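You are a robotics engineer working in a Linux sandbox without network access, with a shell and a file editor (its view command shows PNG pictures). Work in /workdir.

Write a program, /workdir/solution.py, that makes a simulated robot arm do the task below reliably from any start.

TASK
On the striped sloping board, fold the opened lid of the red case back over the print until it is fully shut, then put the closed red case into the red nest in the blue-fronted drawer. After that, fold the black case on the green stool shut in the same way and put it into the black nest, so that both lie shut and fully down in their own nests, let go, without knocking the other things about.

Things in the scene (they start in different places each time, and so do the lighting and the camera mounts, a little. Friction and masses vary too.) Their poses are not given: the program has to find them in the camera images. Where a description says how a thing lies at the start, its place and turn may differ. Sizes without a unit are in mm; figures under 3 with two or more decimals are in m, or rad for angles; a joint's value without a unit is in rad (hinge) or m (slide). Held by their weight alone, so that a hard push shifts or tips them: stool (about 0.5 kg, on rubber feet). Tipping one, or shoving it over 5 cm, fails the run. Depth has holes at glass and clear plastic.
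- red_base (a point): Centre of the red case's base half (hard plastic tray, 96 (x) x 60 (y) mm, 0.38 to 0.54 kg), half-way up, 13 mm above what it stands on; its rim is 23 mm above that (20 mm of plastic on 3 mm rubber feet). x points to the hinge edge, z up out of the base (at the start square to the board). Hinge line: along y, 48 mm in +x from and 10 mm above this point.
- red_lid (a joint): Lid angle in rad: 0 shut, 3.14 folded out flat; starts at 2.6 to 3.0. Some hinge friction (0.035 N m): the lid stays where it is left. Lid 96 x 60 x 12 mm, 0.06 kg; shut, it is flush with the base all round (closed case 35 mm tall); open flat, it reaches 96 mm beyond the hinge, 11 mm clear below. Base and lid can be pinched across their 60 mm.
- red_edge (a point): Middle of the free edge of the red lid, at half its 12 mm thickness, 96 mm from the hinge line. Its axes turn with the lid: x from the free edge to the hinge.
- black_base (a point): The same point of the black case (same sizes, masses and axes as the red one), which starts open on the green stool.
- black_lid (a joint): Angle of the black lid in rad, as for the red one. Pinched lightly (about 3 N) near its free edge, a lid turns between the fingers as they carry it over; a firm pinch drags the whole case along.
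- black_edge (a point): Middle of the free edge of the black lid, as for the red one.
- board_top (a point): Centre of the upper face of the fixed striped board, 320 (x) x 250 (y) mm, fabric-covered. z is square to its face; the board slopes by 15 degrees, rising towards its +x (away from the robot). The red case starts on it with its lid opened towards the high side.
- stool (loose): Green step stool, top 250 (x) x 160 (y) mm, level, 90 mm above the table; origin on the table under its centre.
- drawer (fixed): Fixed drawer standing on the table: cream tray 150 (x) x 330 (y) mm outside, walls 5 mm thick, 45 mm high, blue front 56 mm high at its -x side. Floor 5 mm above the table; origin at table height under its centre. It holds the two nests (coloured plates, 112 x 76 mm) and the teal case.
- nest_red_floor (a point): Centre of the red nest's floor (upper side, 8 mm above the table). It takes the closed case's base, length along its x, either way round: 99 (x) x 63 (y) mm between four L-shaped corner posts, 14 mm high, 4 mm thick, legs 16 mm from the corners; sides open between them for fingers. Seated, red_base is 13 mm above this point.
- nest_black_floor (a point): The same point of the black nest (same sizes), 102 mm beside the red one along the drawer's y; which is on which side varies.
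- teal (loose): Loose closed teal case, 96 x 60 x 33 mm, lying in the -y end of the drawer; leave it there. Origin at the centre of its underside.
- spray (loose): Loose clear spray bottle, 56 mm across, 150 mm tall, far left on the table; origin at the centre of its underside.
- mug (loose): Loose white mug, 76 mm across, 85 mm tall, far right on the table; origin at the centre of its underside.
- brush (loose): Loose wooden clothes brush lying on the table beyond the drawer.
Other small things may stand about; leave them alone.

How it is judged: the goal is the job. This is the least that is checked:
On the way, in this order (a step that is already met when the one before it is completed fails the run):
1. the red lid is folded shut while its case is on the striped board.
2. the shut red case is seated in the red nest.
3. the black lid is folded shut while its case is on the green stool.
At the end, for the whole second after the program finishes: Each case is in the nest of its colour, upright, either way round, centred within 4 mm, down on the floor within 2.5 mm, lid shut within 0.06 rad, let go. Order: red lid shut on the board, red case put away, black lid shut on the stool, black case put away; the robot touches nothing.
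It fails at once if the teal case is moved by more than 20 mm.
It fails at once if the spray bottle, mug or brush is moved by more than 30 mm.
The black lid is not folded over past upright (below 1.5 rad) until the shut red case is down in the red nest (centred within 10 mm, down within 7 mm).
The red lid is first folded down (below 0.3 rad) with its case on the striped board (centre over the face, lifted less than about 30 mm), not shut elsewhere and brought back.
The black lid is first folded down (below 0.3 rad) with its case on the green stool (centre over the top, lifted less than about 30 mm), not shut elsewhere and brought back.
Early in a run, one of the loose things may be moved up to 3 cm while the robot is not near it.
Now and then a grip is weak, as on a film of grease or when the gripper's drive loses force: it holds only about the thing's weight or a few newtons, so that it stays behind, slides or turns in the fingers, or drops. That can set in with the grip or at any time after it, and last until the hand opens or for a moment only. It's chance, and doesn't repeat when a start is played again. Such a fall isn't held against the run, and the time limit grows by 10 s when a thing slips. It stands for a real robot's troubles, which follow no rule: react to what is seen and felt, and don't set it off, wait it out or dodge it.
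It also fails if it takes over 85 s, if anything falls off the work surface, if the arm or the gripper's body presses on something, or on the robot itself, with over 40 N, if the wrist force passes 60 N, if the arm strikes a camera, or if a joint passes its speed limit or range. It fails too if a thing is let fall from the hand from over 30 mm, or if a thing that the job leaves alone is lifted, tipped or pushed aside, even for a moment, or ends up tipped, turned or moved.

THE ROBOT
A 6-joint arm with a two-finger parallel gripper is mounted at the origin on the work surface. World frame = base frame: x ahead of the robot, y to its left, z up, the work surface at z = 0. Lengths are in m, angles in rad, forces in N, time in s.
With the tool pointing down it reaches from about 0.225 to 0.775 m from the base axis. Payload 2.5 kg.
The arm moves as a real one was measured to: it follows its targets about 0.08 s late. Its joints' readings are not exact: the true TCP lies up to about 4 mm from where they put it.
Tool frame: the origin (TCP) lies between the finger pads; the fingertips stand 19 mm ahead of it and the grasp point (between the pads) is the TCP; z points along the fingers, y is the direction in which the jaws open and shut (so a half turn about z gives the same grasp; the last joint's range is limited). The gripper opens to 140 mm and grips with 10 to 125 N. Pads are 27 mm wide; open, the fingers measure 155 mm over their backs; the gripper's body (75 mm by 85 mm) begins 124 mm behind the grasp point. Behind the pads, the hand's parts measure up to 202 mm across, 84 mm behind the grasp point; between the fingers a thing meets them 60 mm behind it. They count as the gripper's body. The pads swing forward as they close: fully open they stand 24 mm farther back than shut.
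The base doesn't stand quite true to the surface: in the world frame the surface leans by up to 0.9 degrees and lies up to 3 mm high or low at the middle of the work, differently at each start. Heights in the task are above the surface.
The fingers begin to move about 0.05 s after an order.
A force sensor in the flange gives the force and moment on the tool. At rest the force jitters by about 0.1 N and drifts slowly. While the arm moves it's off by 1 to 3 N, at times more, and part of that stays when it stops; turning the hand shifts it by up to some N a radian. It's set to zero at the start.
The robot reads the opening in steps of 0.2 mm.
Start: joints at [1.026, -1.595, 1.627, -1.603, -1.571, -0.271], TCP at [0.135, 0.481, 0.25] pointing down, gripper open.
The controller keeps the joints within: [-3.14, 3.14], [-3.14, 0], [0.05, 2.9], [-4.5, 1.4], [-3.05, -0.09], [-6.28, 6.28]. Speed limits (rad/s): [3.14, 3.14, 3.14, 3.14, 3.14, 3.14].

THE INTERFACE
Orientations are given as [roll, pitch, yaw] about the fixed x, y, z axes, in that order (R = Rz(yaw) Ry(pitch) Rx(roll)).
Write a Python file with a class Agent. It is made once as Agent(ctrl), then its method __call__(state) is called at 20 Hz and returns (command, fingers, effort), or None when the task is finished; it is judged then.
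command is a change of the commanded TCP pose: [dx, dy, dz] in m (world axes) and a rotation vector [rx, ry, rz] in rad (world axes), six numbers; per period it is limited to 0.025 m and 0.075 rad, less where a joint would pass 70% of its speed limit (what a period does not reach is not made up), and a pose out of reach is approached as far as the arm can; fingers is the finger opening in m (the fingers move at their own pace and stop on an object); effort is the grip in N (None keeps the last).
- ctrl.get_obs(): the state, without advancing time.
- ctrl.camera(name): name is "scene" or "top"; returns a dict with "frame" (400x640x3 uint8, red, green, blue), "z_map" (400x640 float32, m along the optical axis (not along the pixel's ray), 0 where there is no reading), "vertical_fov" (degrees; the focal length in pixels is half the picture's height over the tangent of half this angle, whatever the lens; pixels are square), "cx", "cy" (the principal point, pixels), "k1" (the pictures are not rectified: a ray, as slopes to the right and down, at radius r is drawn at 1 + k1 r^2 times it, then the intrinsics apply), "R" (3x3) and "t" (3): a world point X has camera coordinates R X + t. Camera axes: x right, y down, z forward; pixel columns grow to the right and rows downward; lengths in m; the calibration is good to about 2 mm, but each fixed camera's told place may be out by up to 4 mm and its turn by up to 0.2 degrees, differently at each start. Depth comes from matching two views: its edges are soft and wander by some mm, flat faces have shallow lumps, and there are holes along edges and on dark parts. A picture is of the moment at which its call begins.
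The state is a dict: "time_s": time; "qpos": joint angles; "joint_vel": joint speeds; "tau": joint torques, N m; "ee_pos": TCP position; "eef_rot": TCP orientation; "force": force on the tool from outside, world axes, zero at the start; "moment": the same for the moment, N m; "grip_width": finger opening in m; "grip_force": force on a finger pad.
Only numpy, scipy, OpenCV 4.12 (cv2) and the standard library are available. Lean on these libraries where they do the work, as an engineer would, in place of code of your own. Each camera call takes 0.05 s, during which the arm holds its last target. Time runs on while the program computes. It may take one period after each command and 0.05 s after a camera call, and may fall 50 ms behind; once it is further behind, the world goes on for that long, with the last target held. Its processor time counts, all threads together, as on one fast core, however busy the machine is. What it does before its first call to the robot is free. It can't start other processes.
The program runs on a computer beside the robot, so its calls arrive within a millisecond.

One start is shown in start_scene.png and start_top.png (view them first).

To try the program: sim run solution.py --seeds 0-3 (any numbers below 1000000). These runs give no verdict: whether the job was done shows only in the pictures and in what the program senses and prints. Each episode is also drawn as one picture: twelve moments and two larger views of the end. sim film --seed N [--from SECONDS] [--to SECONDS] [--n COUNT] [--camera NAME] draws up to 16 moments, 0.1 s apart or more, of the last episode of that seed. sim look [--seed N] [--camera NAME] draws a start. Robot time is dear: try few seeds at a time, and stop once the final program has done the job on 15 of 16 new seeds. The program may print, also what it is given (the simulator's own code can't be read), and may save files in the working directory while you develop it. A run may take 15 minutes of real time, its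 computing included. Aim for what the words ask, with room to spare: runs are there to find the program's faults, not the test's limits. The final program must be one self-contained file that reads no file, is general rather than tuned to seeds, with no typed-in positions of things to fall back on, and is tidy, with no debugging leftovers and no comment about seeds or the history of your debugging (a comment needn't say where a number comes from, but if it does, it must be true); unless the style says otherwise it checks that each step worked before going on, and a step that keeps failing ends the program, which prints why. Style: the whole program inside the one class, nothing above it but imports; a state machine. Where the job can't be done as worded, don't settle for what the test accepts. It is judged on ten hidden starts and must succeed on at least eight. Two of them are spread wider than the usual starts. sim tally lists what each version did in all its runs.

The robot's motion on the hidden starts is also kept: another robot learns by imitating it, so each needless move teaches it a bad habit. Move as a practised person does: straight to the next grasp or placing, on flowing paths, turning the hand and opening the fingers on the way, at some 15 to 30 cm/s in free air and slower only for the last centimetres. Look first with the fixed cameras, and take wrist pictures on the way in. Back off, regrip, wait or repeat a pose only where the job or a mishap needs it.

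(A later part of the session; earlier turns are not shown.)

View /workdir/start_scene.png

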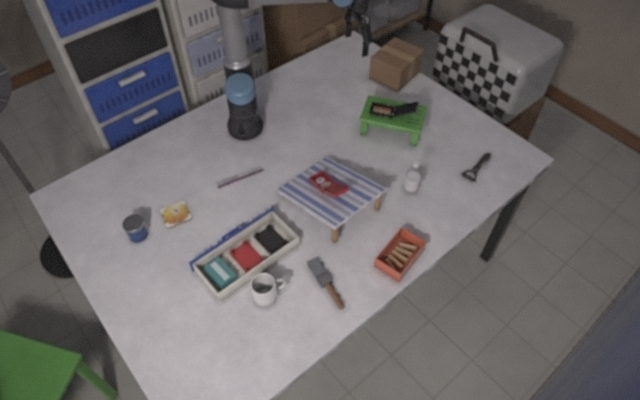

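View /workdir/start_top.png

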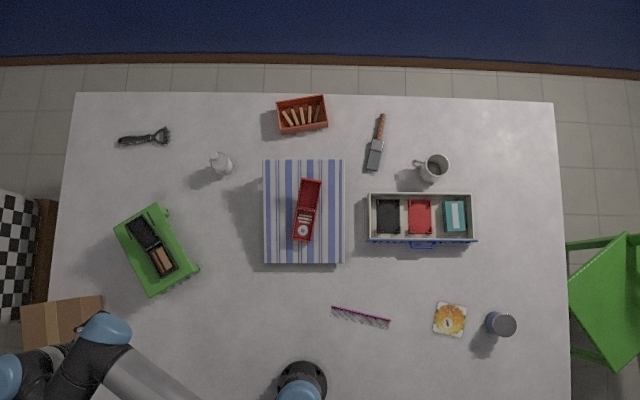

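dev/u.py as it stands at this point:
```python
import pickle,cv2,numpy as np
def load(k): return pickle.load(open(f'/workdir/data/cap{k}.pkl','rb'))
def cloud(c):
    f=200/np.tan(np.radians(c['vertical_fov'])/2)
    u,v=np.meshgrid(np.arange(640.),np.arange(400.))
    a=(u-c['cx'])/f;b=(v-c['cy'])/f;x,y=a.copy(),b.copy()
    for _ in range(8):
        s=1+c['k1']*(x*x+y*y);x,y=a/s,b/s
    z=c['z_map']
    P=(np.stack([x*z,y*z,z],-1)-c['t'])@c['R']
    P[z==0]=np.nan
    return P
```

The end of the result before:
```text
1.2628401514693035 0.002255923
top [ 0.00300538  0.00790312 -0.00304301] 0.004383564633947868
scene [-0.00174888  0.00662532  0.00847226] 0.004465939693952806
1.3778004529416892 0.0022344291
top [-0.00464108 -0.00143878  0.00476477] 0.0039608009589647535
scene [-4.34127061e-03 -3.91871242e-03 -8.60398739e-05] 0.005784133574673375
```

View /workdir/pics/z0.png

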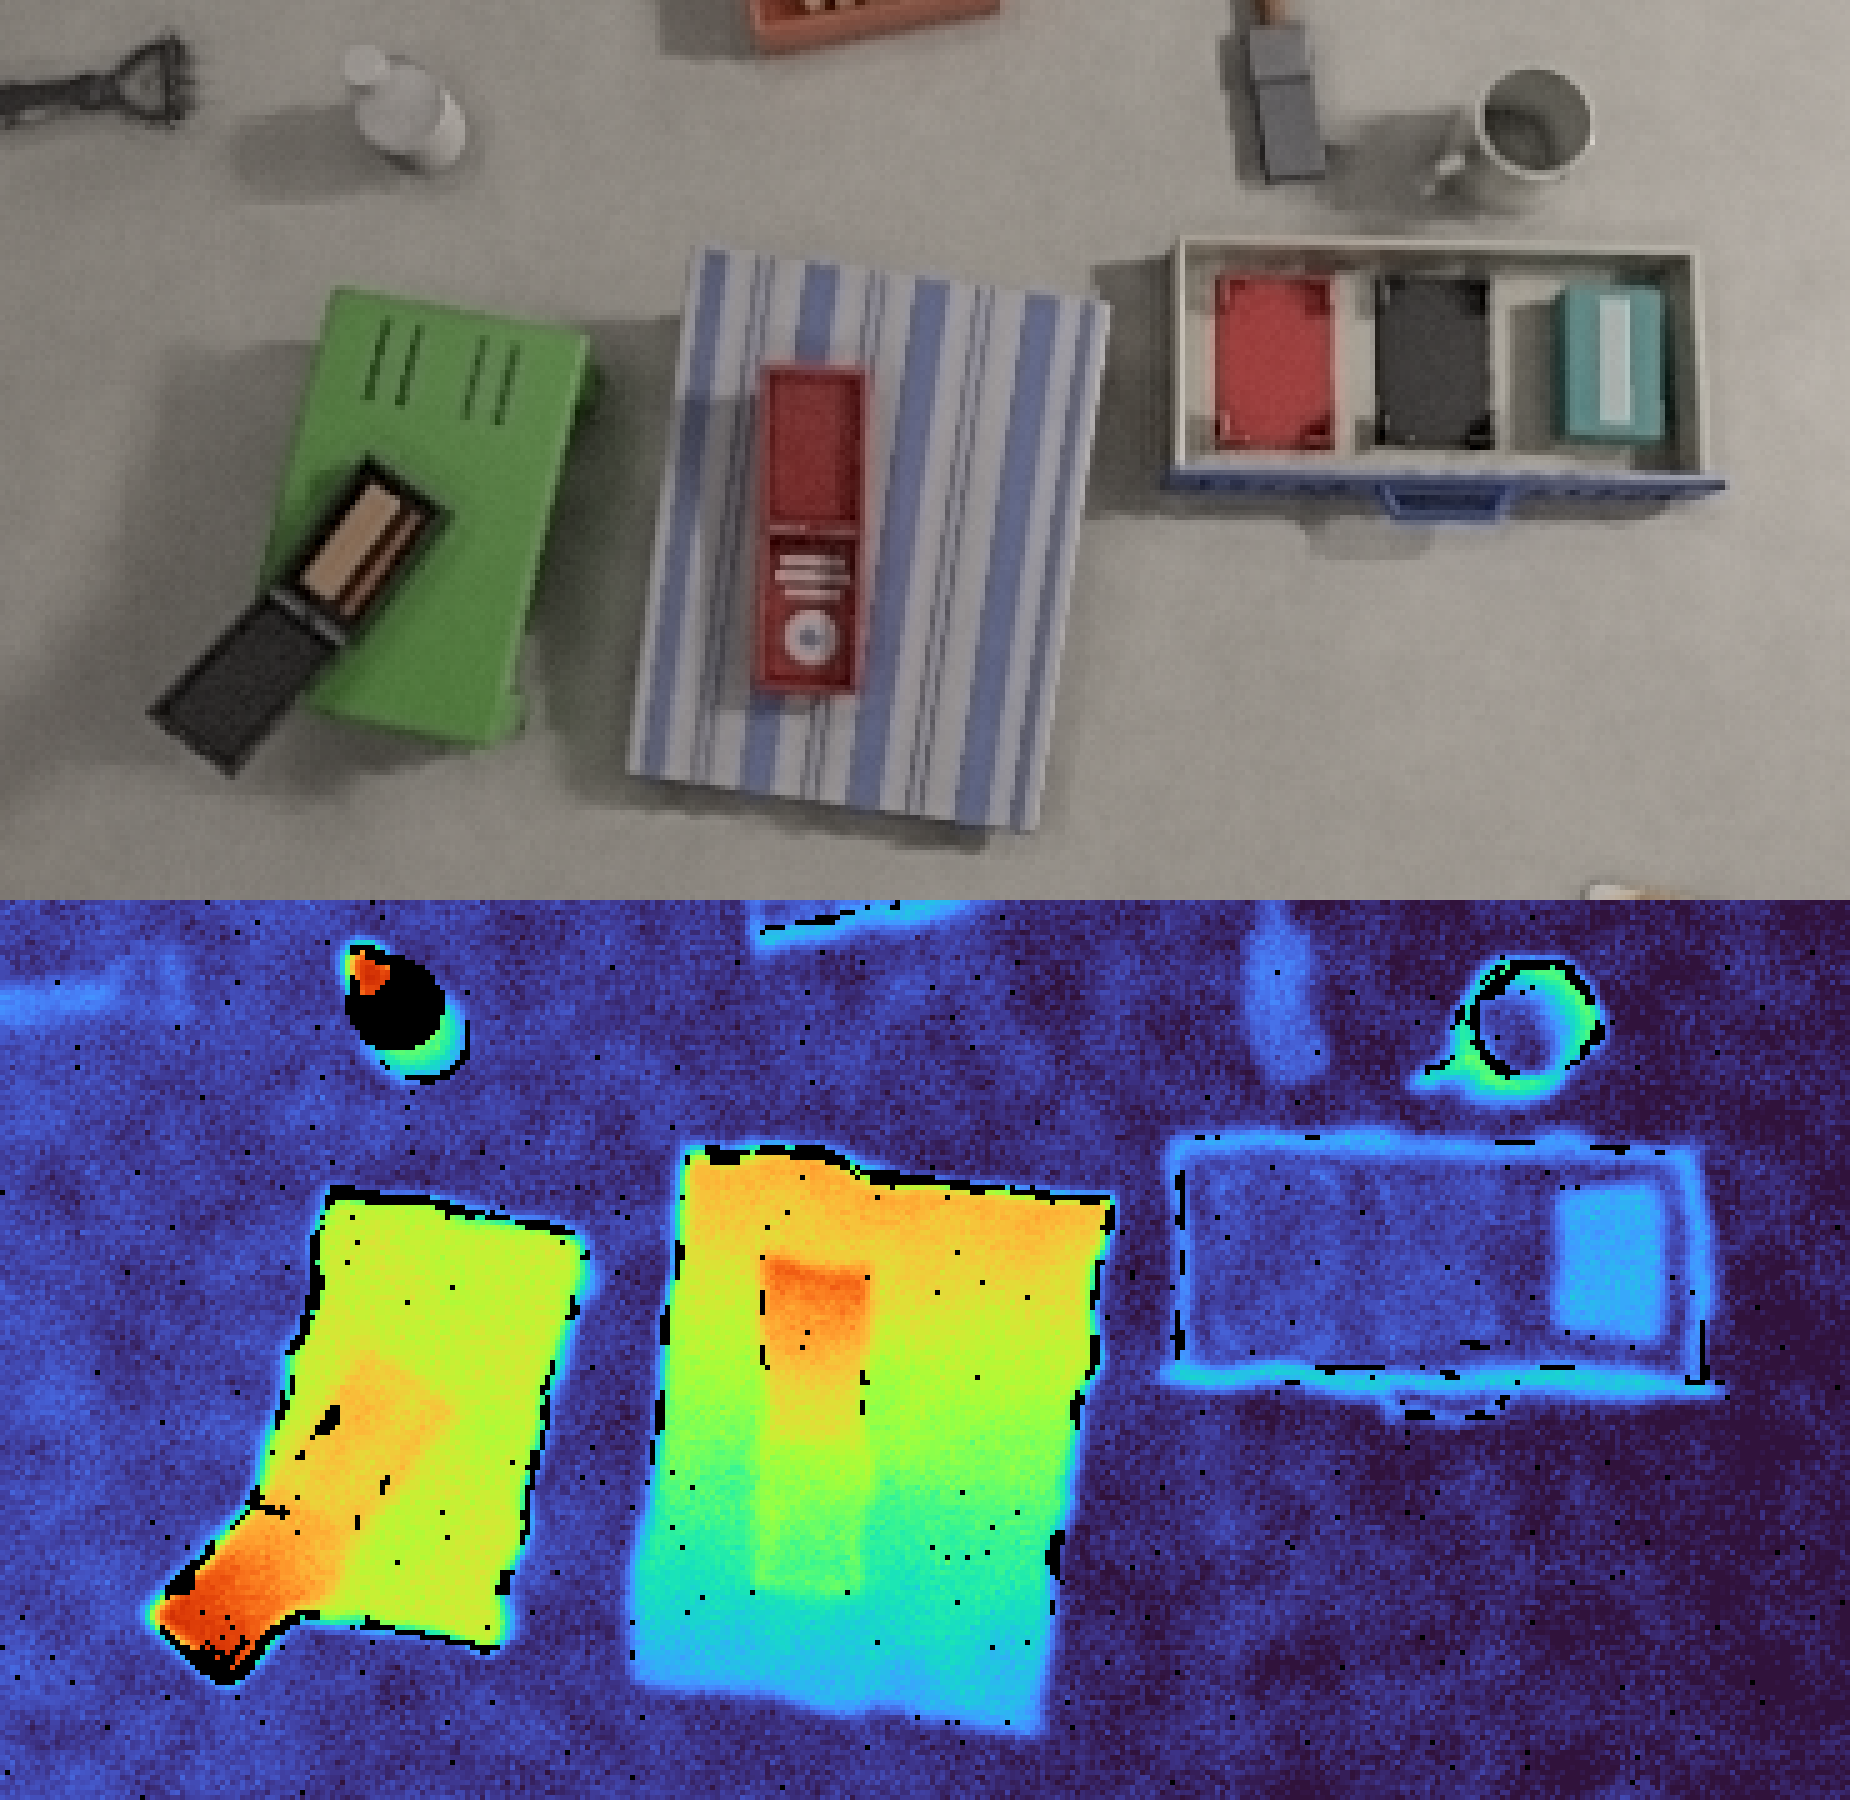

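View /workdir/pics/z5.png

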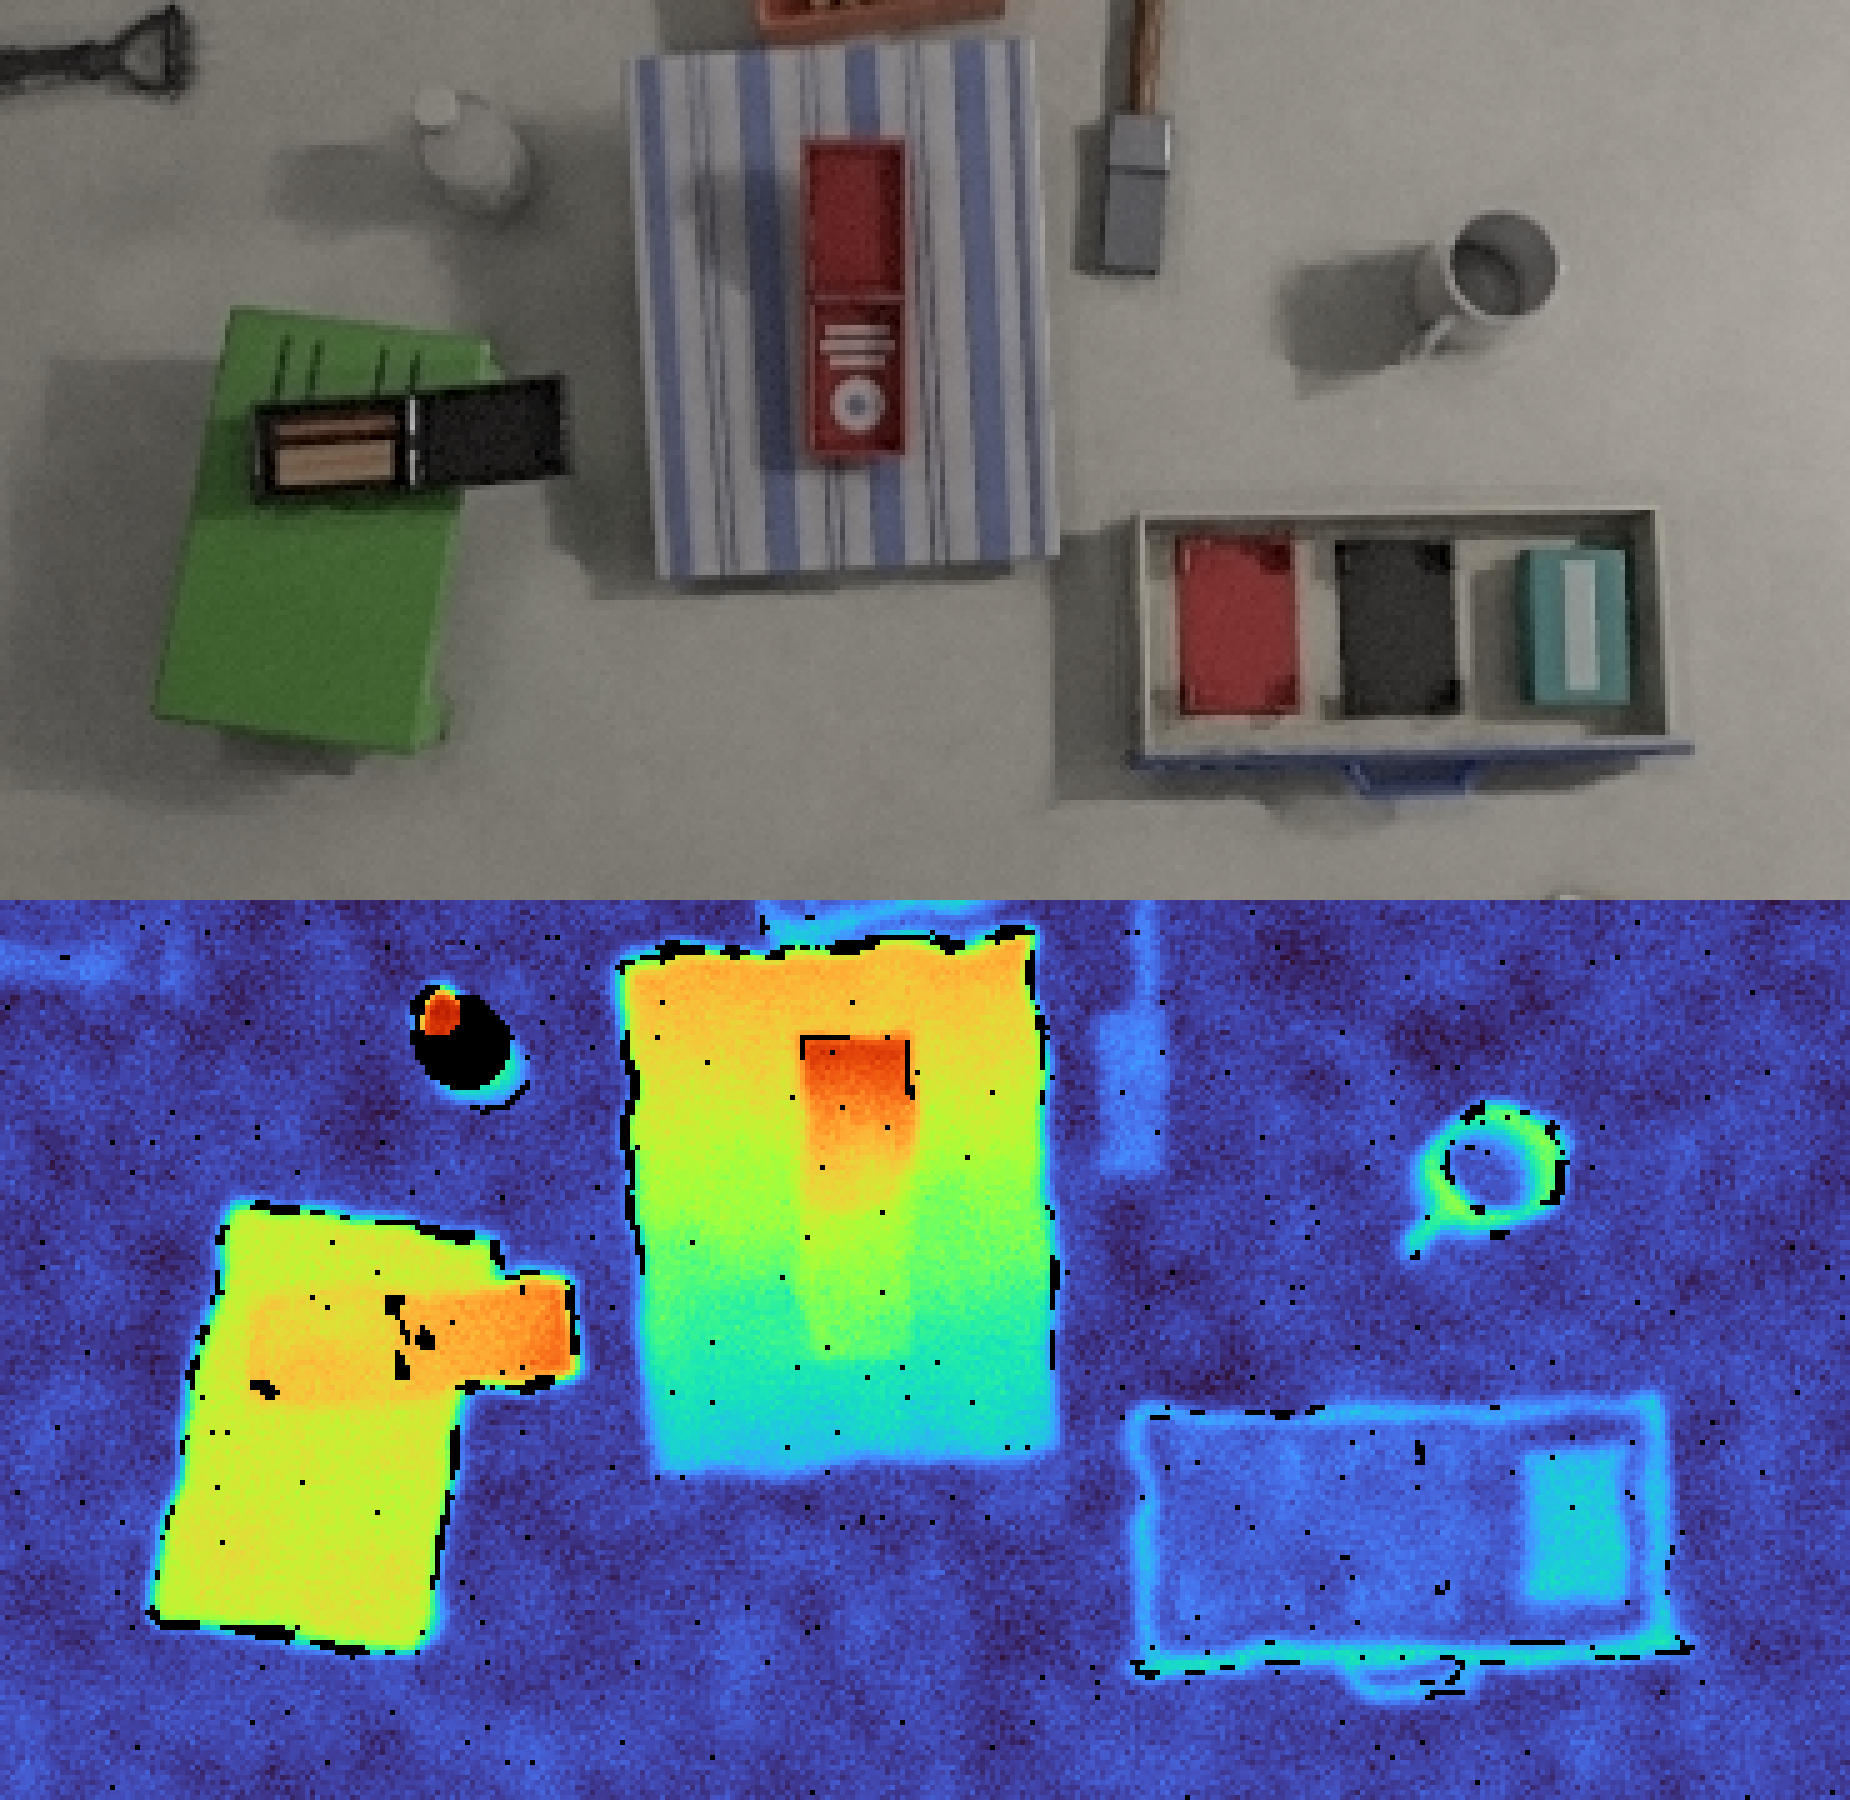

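```bash
cd /workdir; cat > dev/head.py <<'E'
import cv2
import numpy as np
from scipy.spatial.transform import Rotation


class Agent:
E
cat > dev/vision.py <<'E'
    # ------------------------------------------------------------------ geometry

    @staticmethod
    def turn(vector):
        return Rotation.from_rotvec(vector).as_matrix()

    @staticmethod
    def frame(normal, yaw):
        """Axes with z along normal and x heading towards yaw as seen from above."""
        x = np.array([np.cos(yaw), np.sin(yaw), 0.0])
        x[2] = -(x @ normal) / normal[2]
        x /= np.linalg.norm(x)
        return np.column_stack([x, np.cross(normal, x), normal])

    @staticmethod
    def box(xs, ys, zs):
        return np.array([(x, y, z) for x in xs for y in ys for z in zs])

    @staticmethod
    def normal_of(plane):
        """A plane is (a, b, c) of z = a x + b y + c."""
        n = np.array([-plane[0], -plane[1], 1.0])
        return n / np.linalg.norm(n)

    @staticmethod
    def above(points, plane):
        return points[..., 2] - points[..., :2] @ plane[:2] - plane[2]

    def pose_on(self, plane, x, y, yaw):
        return np.array([x, y, plane @ (x, y, 1.0)]), self.frame(self.normal_of(plane), yaw)

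    def fit_plane(self, points, bands):
        """Least squares, dropping the points outside each of the narrowing bands in turn."""
        keep = points
        for band in (*bands, np.inf):
            plane = np.linalg.lstsq(np.c_[keep[:, :2], np.ones(len(keep))], keep[:, 2], rcond=None)[0]
            keep = points[np.abs(self.above(points, plane)) < band]
        return plane

    def lid_point(self, angle, along, out):
        """Case-frame place of a lid point: along from the hinge, out from the lid's rim."""
        c, s = np.cos(angle), np.sin(angle)
        return np.array([self.LENGTH / 2 - along * c + out * s, 0.0, self.RIM + along * s + out * c])

    def case_boxes(self, plane, x, y, yaw, angle):
        origin, axes = self.pose_on(plane, x, y, yaw)
        sides = (-self.WIDTH / 2, self.WIDTH / 2)
        base = self.box((-self.LENGTH / 2, self.LENGTH / 2), sides, (self.FEET, self.RIM))
        lid = [self.lid_point(angle, along, out) + (0, side, 0)
               for along in (0, self.LENGTH) for out in (0, self.LID) for side in sides]
        return np.array([base, lid]) @ axes.T + origin

    def nest_boxes(self, x, y, yaw, shift):
        """The plate and corner posts of the nest that lies shift along y from the given place."""
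        origin, axes = self.pose_on(self.table, x, y, yaw)
        top = self.NEST_FLOOR + self.POST
        boxes = [self.box((-0.056, 0.056), (-0.038, 0.038), (0.005, self.NEST_FLOOR))]
        boxes += [self.box((i * 0.0335, i * 0.0535), (j * 0.0155, j * 0.0355), (self.NEST_FLOOR, top))
                  for i in (-1, 1) for j in (-1, 1)]
        return (np.array(boxes) + (0, shift, 0)) @ axes.T + origin

    # -------------------------------------------------------------------- vision

    def look(self, name):
        """One picture with its world points (NaN without depth) and colour scores."""
        view = dict(self.ctrl.camera(name))
        rows, cols = view["z_map"].shape
        view["f"] = rows / 2 / np.tan(np.radians(view["vertical_fov"]) / 2)
        if name not in self.rays:
            u, v = np.meshgrid(np.arange(cols), np.arange(rows))
            drawn = np.dstack([u - view["cx"], v - view["cy"]]).astype(np.float32) / np.float32(view["f"])
            r2 = (drawn ** 2).sum(2)
            scale = np.ones_like(r2)
            for _ in range(6):
                scale = 1 + np.float32(view["k1"]) * r2 / scale ** 2
            rays = np.dstack([drawn / scale[..., None], np.ones_like(r2)])
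            self.rays[name] = cv2.transform(rays, view["R"].T)
        view["eye"] = -view["R"].T @ view["t"]
        depth = np.where(view["z_map"] > 0, view["z_map"], np.float32(np.nan))
        view["points"] = self.rays[name] * depth[..., None] + view["eye"].astype(np.float32)
        r, g, b = cv2.split(view["frame"].astype(np.float32))
        total = r + g + b + 30
        view["red"] = (r - g - np.abs(g - b)) / total
        view["green"] = (g - np.maximum(r, b)) / total
        view["blue"] = (b - r) / total
        view["black"] = 1 - np.maximum(np.maximum(r, g), b) / np.median(g[rows // 3::4, cols // 4:-cols // 4:4])
        return view

    @staticmethod
    def project(view, points):
        p = points @ view["R"].T + view["t"]
        slopes = p[..., :2] / p[..., 2:]
        slopes = slopes * (1 + view["k1"] * (slopes ** 2).sum(-1, keepdims=True))
        return slopes * view["f"] + (view["cx"], view["cy"])

    @staticmethod
    def sample(image, pixels):
        return cv2.remap(image, pixels.astype(np.float32), None, cv2.INTER_LINEAR, borderMode=cv2.BORDER_REPLICATE)

    @staticmethod
    def blobs(mask, least):
        count, labels, stats, _ = cv2.connectedComponentsWithStats(mask.astype(np.uint8))
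        return [labels == i for i in range(1, count) if stats[i, cv2.CC_STAT_AREA] >= least]

    @staticmethod
    def rectangle(points):
        """Centre, heading of the long side, length and width of points seen from above."""
        centre, (a, b), degrees = cv2.minAreaRect(points[:, :2].astype(np.float32))
        return np.array(centre), np.radians(degrees + (90 if b > a else 0)), max(a, b), min(a, b)

    def outline(self, view, boxes, cover):
        """Visible silhouette of a set of boxes: weights over their corners, and outward normals."""
        pixels = self.project(view, boxes).astype(np.float32)
        hulls = [cv2.convexHull(p, returnPoints=False).ravel() for p in pixels]
        shapes = [p[h] for p, h in zip(pixels, hulls)]
        shapes += [cv2.convexHull(self.project(view, c).astype(np.float32)) for c in cover]
        weights, normals = [], []
        for k, hull in enumerate(hulls):
            for i, j in zip(hull, np.roll(hull, -1)):
                edge = pixels[k, j] - pixels[k, i]
                length = float(np.hypot(*edge))
                count = int(length / 2)
                for s in (np.arange(count) + 0.5) / max(count, 1):
                    normal = np.array([edge[1], -edge[0]]) / length
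                    probe = (pixels[k, i] + s * edge + 0.3 * normal).tolist()
                    if all(cv2.pointPolygonTest(shape, probe, False) < 0 for shape in shapes):
                        weights.append(np.zeros(8 * len(boxes)))
                        weights[-1][[8 * k + i, 8 * k + j]] = 1 - s, s
                        normals.append(normal)
        weights, normals = np.array(weights), np.array(normals)
        points = weights @ boxes.reshape(-1, 3)
        seen = self.sample(view["points"], self.project(view, points)[None] + 2 * normals)[0]
        hidden = seen[:, 2] > points[:, 2] + 0.04
        return weights[~hidden], normals[~hidden]

    def fit_outline(self, view, parts, start, spread, reaches=(5, 3, 2), cover=()):
        """Move a model's silhouette onto the picture's colour edges.

        parts are (colour, function from the parameters to boxes); spread is how far each
        parameter is expected to be from start. Also returns how many edge points agree.
        """
        p, agree = np.array(start, float), 0
        for reach in reaches:
            steps = np.arange(-reach - 1, reach + 1.1, 0.5)
            rows, gaps = [], []
            for colour, model in parts:
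                boxes = model(p)
                weights, normals = self.outline(view, boxes, cover)
                if not len(weights):
                    return p, 0
                pixels = self.project(view, weights @ boxes.reshape(-1, 3))
                profile = self.sample(view[colour], pixels[:, None] + steps[:, None] * normals[:, None])
                inside = np.maximum.accumulate(profile[:, ::-1], axis=1)[:, ::-1]
                fall = inside[:, :-2] - inside[:, 2:]
                middle = steps[1:-1]
                peak = middle[fall.argmax(1)]
                share = fall ** 2 * (np.abs(middle - peak[:, None]) < 1.3) + 1e-9
                clear = fall.max(1) > self.EDGE_STEP[colour]
                gaps.append((share @ middle / share.sum(1))[clear])
                moved = [self.project(view, weights @ model(p + d).reshape(-1, 3)) for d in 1e-4 * np.eye(len(p))]
                rows.append(((np.array(moved) - pixels) * normals).sum(2).T[clear] / 1e-4)
            rows, gaps = np.vstack(rows), np.concatenate(gaps)
            step, stiffness = np.zeros(len(p)), np.diag(1 / np.square(spread))
            for scale in (reach, reach / 2, 0.7, 0.7):
                trust = 1 / (1 + ((gaps - rows @ step) / scale) ** 2)
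                step = np.linalg.solve((rows.T * trust) @ rows + stiffness,
                                       rows.T @ (trust * gaps) + stiffness @ (start - p))
            p += step
            agree = int((np.abs(gaps - rows @ step) < 1).sum())
        return p, agree

    def find_table(self, view):
        points = view["points"][::3, ::3].reshape(-1, 3)
        near = (np.abs(points[:, 2]) < 0.025) & (np.hypot(points[:, 0], points[:, 1]) < 0.9)
        return self.fit_plane(points[near], (0.012, 0.007, 0.006))

    def find_board(self, view):
        """Plane of the striped board, from the raised patch that has the most blue on it."""
        height = self.above(view["points"], self.table)
        raised = (height > 0.03) & (height < 0.16) & (view["green"] < 0.03)
        patches = self.blobs(cv2.erode(raised.astype(np.uint8), np.ones((3, 3))), 2000)
        if not patches:
            return None
        face = max(patches, key=lambda patch: (view["blue"][patch] > 0.05).sum())
        case = cv2.dilate((view["red"] > self.RED).astype(np.uint8), np.ones((5, 5)))
        case = cv2.morphologyEx(case, cv2.MORPH_CLOSE, np.ones((13, 13)))
        return self.fit_plane(view["points"][face & (case == 0)], (0.015, 0.008, 0.006))

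    def find_stool(self, view):
        """Plane of the stool's top, and the top's outline seen from above."""
        height = self.above(view["points"], self.table)
        top = (view["green"] > 0.05) & (np.abs(height - self.STOOL) < 0.012)
        top &= np.hypot(view["points"][..., 0], view["points"][..., 1]) < 0.9
        patches = self.blobs(top, 150)
        if not patches:
            return None, None
        points = view["points"][np.any(patches, axis=0)]
        return self.table + (0, 0, self.STOOL), cv2.convexHull(points[:, :2].copy())

    def find_nests(self, view):
        """Pose (x, y, yaw) of each nest, from the red plate and the black one beside it."""
        height = self.above(view["points"], self.table)
        for patch in self.blobs((view["red"] > self.RED) & (height < 0.025), 400):
            points = view["points"][patch]
            centre, yaw, length, width = self.rectangle(points)
            if abs(length - 0.112) > 0.025 or abs(width - 0.076) > 0.02:
                continue
            yaw = (yaw + np.pi / 2) % np.pi - np.pi / 2
            dark = {}
            for shift in (-self.NEST_GAP, self.NEST_GAP):
                plate = self.nest_boxes(*centre, yaw, shift)[0]
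                spots = plate.mean(0) + 0.5 * (plate - plate.mean(0))
                dark[shift] = self.sample(view["black"], self.project(view, spots)[None]).mean()
            shift = max(dark, key=dark.get)
            origin, axes = self.pose_on(self.table, *centre, yaw)
            front = self.box((-0.08, -0.066), (-0.2, 0.2), (0, 0.056)) @ axes.T + origin
            parts = [("red", lambda p: self.nest_boxes(*p, 0)), ("black", lambda p: self.nest_boxes(*p, shift))]
            p, agree = self.fit_outline(view, parts, (*centre, yaw), (0.03, 0.03, 0.3), cover=[front])
            if dark[shift] > 0.35 and agree > 50:
                return {"red": p, "black": p + shift * np.array([-np.sin(p[2]), np.cos(p[2]), 0])}
        return None

    def find_case(self, view, colour, plane, near):
        """Place (x, y, yaw, lid angle) of the opened case that stands on plane among the pixels near."""
        height = self.above(view["points"], plane) * self.normal_of(plane)[2]
        mask = (view[colour] > self.COLOURED[colour]) & near & (height > -0.005) & (height < 0.14)
        mask = cv2.morphologyEx(mask.astype(np.uint8), cv2.MORPH_CLOSE, np.ones((5, 5)))
        mask = cv2.morphologyEx(mask, cv2.MORPH_OPEN, np.ones((3, 3)))
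        patches = self.blobs(mask, 300)
        if not patches:
            return None
        patch = max(patches, key=np.sum) & (height > 0.005)
        points, heights = view["points"][patch], height[patch]
        centre, yaw, _, _ = self.rectangle(points)
        along = (points[:, :2] - centre) @ (np.cos(yaw), np.sin(yaw))
        if np.median(heights[along > 0.03]) < np.median(heights[along < -0.03]):
            yaw, along = yaw + np.pi, -along
        centre = centre + (np.percentile(along, 1) + self.LENGTH / 2) * np.array([np.cos(yaw), np.sin(yaw)])
        p = np.array([*centre, yaw, 0.0])
        for reaches in ((5, 3), (2, 2)):
            p[3] = self.lid_angle(points, plane, p)
            p, agree = self.fit_outline(view, [(colour, lambda q: self.case_boxes(plane, *q))], p,
                                        (0.03, 0.03, 0.3, 0.015), reaches)
        return p, agree

    def lid_angle(self, points, plane, p):
        """Angle of an opened lid, from the depth of its hollow inside."""
        origin, axes = self.pose_on(plane, *p[:3])
        local = (points - origin) @ axes - (self.LENGTH / 2, 0, self.RIM)
        radius = np.hypot(local[:, 0], local[:, 2])
        inner = (local[:, 0] > 0.02) & (radius > 0.04) & (radius < 0.085) & (np.abs(local[:, 1]) < 0.02)
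        angles = np.pi - np.arctan2(local[inner, 2], local[inner, 0]) - np.arcsin(0.009 / radius[inner])
        return np.median(angles)
E
cat > dev/const.py <<'E'
    LENGTH, WIDTH, RIM, LID, FEET = 0.096, 0.060, 0.023, 0.012, 0.003
    NEST_FLOOR, POST, NEST_GAP, STOOL = 0.008, 0.014, 0.102, 0.090
    RED = 0.12
    COLOURED = {"red": 0.12, "black": 0.5}
    EDGE_STEP = {"red": 0.03, "black": 0.06}
E
cat > dev/tv.py <<'E'
import sys,time;sys.path.insert(0,'dev')
from u import *
exec(''.join(open(f'dev/{n}.py').read() for n in('head','const','vision')))
class C:
    def camera(s,n): return s.d['cams'][s.i][n]
tiles=[]
def tile(a,v,boxes):
    px=a.project(v,boxes);c=px.reshape(-1,2).mean(0).astype(int);S=4
    im=cv2.resize(v['frame'][c[1]-40:c[1]+40,c[0]-40:c[0]+40,::-1],None,fx=S,fy=S,interpolation=cv2.INTER_CUBIC)
    im=cv2.convertScaleAbs(im,alpha=1.5)
    w,n=a.outline(v,boxes,())
    for q in a.project(v,w@boxes.reshape(-1,3)):
        cv2.circle(im,tuple(((q-c+40+.5)*S).astype(int).tolist()),1,(0,255,255),-1)
    tiles.append(im)
for k in range(12):
    a=Agent();a.rays={};a.ctrl=C();a.ctrl.d=load(k);a.ctrl.i=0
    t0=time.process_time();v=a.look('top');t1=time.process_time();a.table=a.find_table(v);b=a.find_board(v);s,hull=a.find_stool(v);t2=time.process_time();n=a.find_nests(v);t3=time.process_time()
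    r,ar=a.find_case(v,'red',b,a.above(v['points'],a.table)>.045);t4=time.process_time()
    near=np.linalg.norm(v['points'][...,:2]-hull.mean((0,1)),axis=2)<.25
    k_,ak=a.find_case(v,'black',s,near)
    np.set_printoptions(precision=4,suppress=True,linewidth=200)
    print(k,'tab',a.table,'slope',np.degrees(np.arccos(a.normal_of(b)@a.normal_of(a.table))).round(1),'red',r,ar,'blk',k_,ak,n['red'],np.diff([t0,t1,t2,t3,t4]).round(3))
    vs=a.look('scene')
    ts=a.find_table(vs)
    r2,a2=a.fit_outline(vs,[('red',lambda q:a.case_boxes(b,*q))],r,(.03,.03,.3,.3))
    k2,a3=a.fit_outline(vs,[('black',lambda q:a.case_boxes(s,*q))],k_,(.03,.03,.3,.3))
    print('     scene',ts,r2-r,a2,k2-k_,a3, 'stool h',np.median(a.above(v['points'][(v['green']>.05)&near&(v['points'][...,2]>.07)],a.table)).round(4))
    tile(a,v,a.case_boxes(b,*r));tile(a,v,a.case_boxes(s,*k_));tile(a,v,np.vstack([a.nest_boxes(*n[c],0) for c in n]))
cv2.imwrite('pics/fit.png',np.vstack([np.hstack(tiles[i:i+6]) for i in range(0,36,6)]))
E
OMP_NUM_THREADS=1 OPENBLAS_NUM_THREADS=1 python3 dev/tv.py
```

View /workdir/pics/fit.png

```text
0 tab [ 0.0014  0.0093 -0.003 ] slope 15.0 red [0.4356 0.0597 6.2179 2.908 ] 45 blk [0.4651 0.3171 2.5407 2.6511] 75 [ 0.5935 -0.2302 -0.015 ] [0.031 0.017 0.017 0.016]
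     scene [-0.0012  0.0105  0.01  ] [-0.014   0.0084 -0.0178  0.0004] 43 [-0.0165  0.0105 -0.0007  0.0704] 54 stool h 0.0898
1 tab [-0.0088 -0.0036  0.0037] slope 15.2 red [0.5498 0.1553 5.985  2.6625] 28 blk [0.3826 0.4349 0.2341 2.6754] 51 [ 0.5188 -0.2828  0.019 ] [0.022 0.017 0.017 0.015]
     scene [-0.0081 -0.0017  0.0077] [-0.0028  0.004   0.0077 -0.0429] 38 [-0.0105  0.0106 -0.038  -0.0028] 48 stool h 0.0906
2 tab [ 0.0145  0.0022 -0.0067] slope 15.0 red [0.4316 0.147  6.1393 2.9149] 37 blk [0.4071 0.4335 0.0492 2.9349] 45 [ 0.4687 -0.1695 -0.0458] [0.014 0.017 0.019 0.015]
     scene [ 0.0177  0.0031 -0.0117] [ 0.0155 -0.0071 -0.0175 -0.1146] 34 [ 0.0028 -0.0021 -0.0302 -0.0406] 51 stool h 0.0903
3 tab [-0.0125  0.0023 -0.0055] slope 14.8 red [0.4422 0.1674 0.0919 2.7454] 54 blk [0.3952 0.4299 5.9709 2.7795] 73 [ 0.6109 -0.1665 -0.0618] [0.016 0.015 0.014 0.013]
     scene [-0.0081  0.0014  0.0032] [-0.0013  0.0007 -0.0922 -0.0275] 33 [-0.0021 -0.0009 -0.0295  0.0034] 42 stool h 0.0918
4 tab [ 0.0065  0.0096 -0.006 ] slope 15.0 red [0.4909 0.0149 5.974  2.7329] 44 blk [0.4654 0.2524 1.2667 2.7866] 60 [ 0.5791 -0.2637 -0.0905] [0.013 0.014 0.014 0.015]
     scene [ 0.0046  0.015  -0.0028] [ 0.0008  0.0032 -0.0107 -0.0616] 32 [-0.0074  0.0035  0.004   0.0348] 59 stool h 0.0903
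5 tab [-0.0048 -0.0007  0.0043] slope 14.9 red [0.5666 0.0283 0.0048 2.8033] 35 blk [0.5089 0.3299 4.8294 2.9115] 56 [ 0.4256 -0.2159  0.018 ] [0.015 0.016 0.016 0.013]
     scene [-0.0002 -0.0038 -0.0028] [ 0.0206 -0.0067 -0.021  -0.1006] 44 [ 0.0124 -0.0086  0.021  -0.0655] 43 stool h 0.0905
6 tab [ 0.0007  0.0133 -0.0052] slope 14.5 red [0.5313 0.0286 6.0157 2.771 ] 41 blk [0.3945 0.4172 6.016  2.7445] 49 [ 0.5929 -0.3371 -0.1398] [0.013 0.016 0.014 0.014]
     scene [-0.0001  0.0122 -0.0007] [ 0.0045 -0.0032 -0.0479 -0.0664] 33 [-0.0045 -0.001  -0.0487  0.0221] 44 stool h 0.0904
7 tab [ 0.0097  0.0115 -0.0064] slope 14.6 red [0.5383 0.045  6.1883 2.6928] 48 blk [0.4808 0.3408 3.6672 2.877 ] 49 [ 0.5398 -0.3188 -0.0967] [0.012 0.015 0.016 0.016]
     scene [0.0071 0.0121 0.001 ] [ 0.0054  0.0024 -0.026  -0.0404] 39 [-0.0026  0.0086 -0.0155  0.0501] 41 stool h 0.0896
8 tab [-0.0104 -0.0011  0.0051] slope 14.8 red [0.4723 0.1612 6.1622 2.9349] 46 blk [0.4512 0.468  3.7766 2.5778] 44 [ 0.4543 -0.1866 -0.0135] [0.012 0.014 0.016 0.014]
     scene [-0.0082  0.0033  0.0038] [ 0.007  -0.0016 -0.0424 -0.0598] 38 [-0.0003  0.0053  0.0328  0.012 ] 47 stool h 0.0905
9 tab [ 0.0038 -0.0058  0.0042] slope 15.0 red [ 0.4286 -0.0022  5.9954  2.8845] 38 blk [0.5876 0.2625 1.9638 2.7658] 68 [ 0.5043 -0.3687 -0.0035] [0.015 0.015 0.015 0.016]
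     scene [ 0.0065 -0.0052 -0.0002] [ 0.0159 -0.0124 -0.0603 -0.1114] 28 [ 0.0068 -0.0026  0.0313  0.0832] 53 stool h 0.0895
10 tab [-0.009  -0.0058  0.0013] slope 14.7 red [0.4704 0.1601 0.2243 2.8875] 35 blk [0.4344 0.442  5.1935 2.7106] 63 [ 0.5535 -0.2307  0.077 ] [0.012 0.015 0.016 0.014]
     scene [-0.007  -0.0018  0.0089] [-0.0061  0.0046 -0.0582 -0.1047] 41 [-0.0109  0.0052  0.0035 -0.0049] 39 stool h 0.0903
11 tab [-0.0109  0.0077  0.0032] slope 15.1 red [0.5282 0.1039 0.0084 2.7538] 41 blk [0.4167 0.4852 4.2646 2.8238] 61 [ 0.5156 -0.2415  0.1206] [0.013 0.019 0.016 0.016]
     scene [-0.0049  0.0068  0.0125] [ 0.0071  0.0046 -0.0395 -0.0384] 45 [ 0.0002  0.0042  0.0401 -0.0427] 54 stool h 0.0906
```

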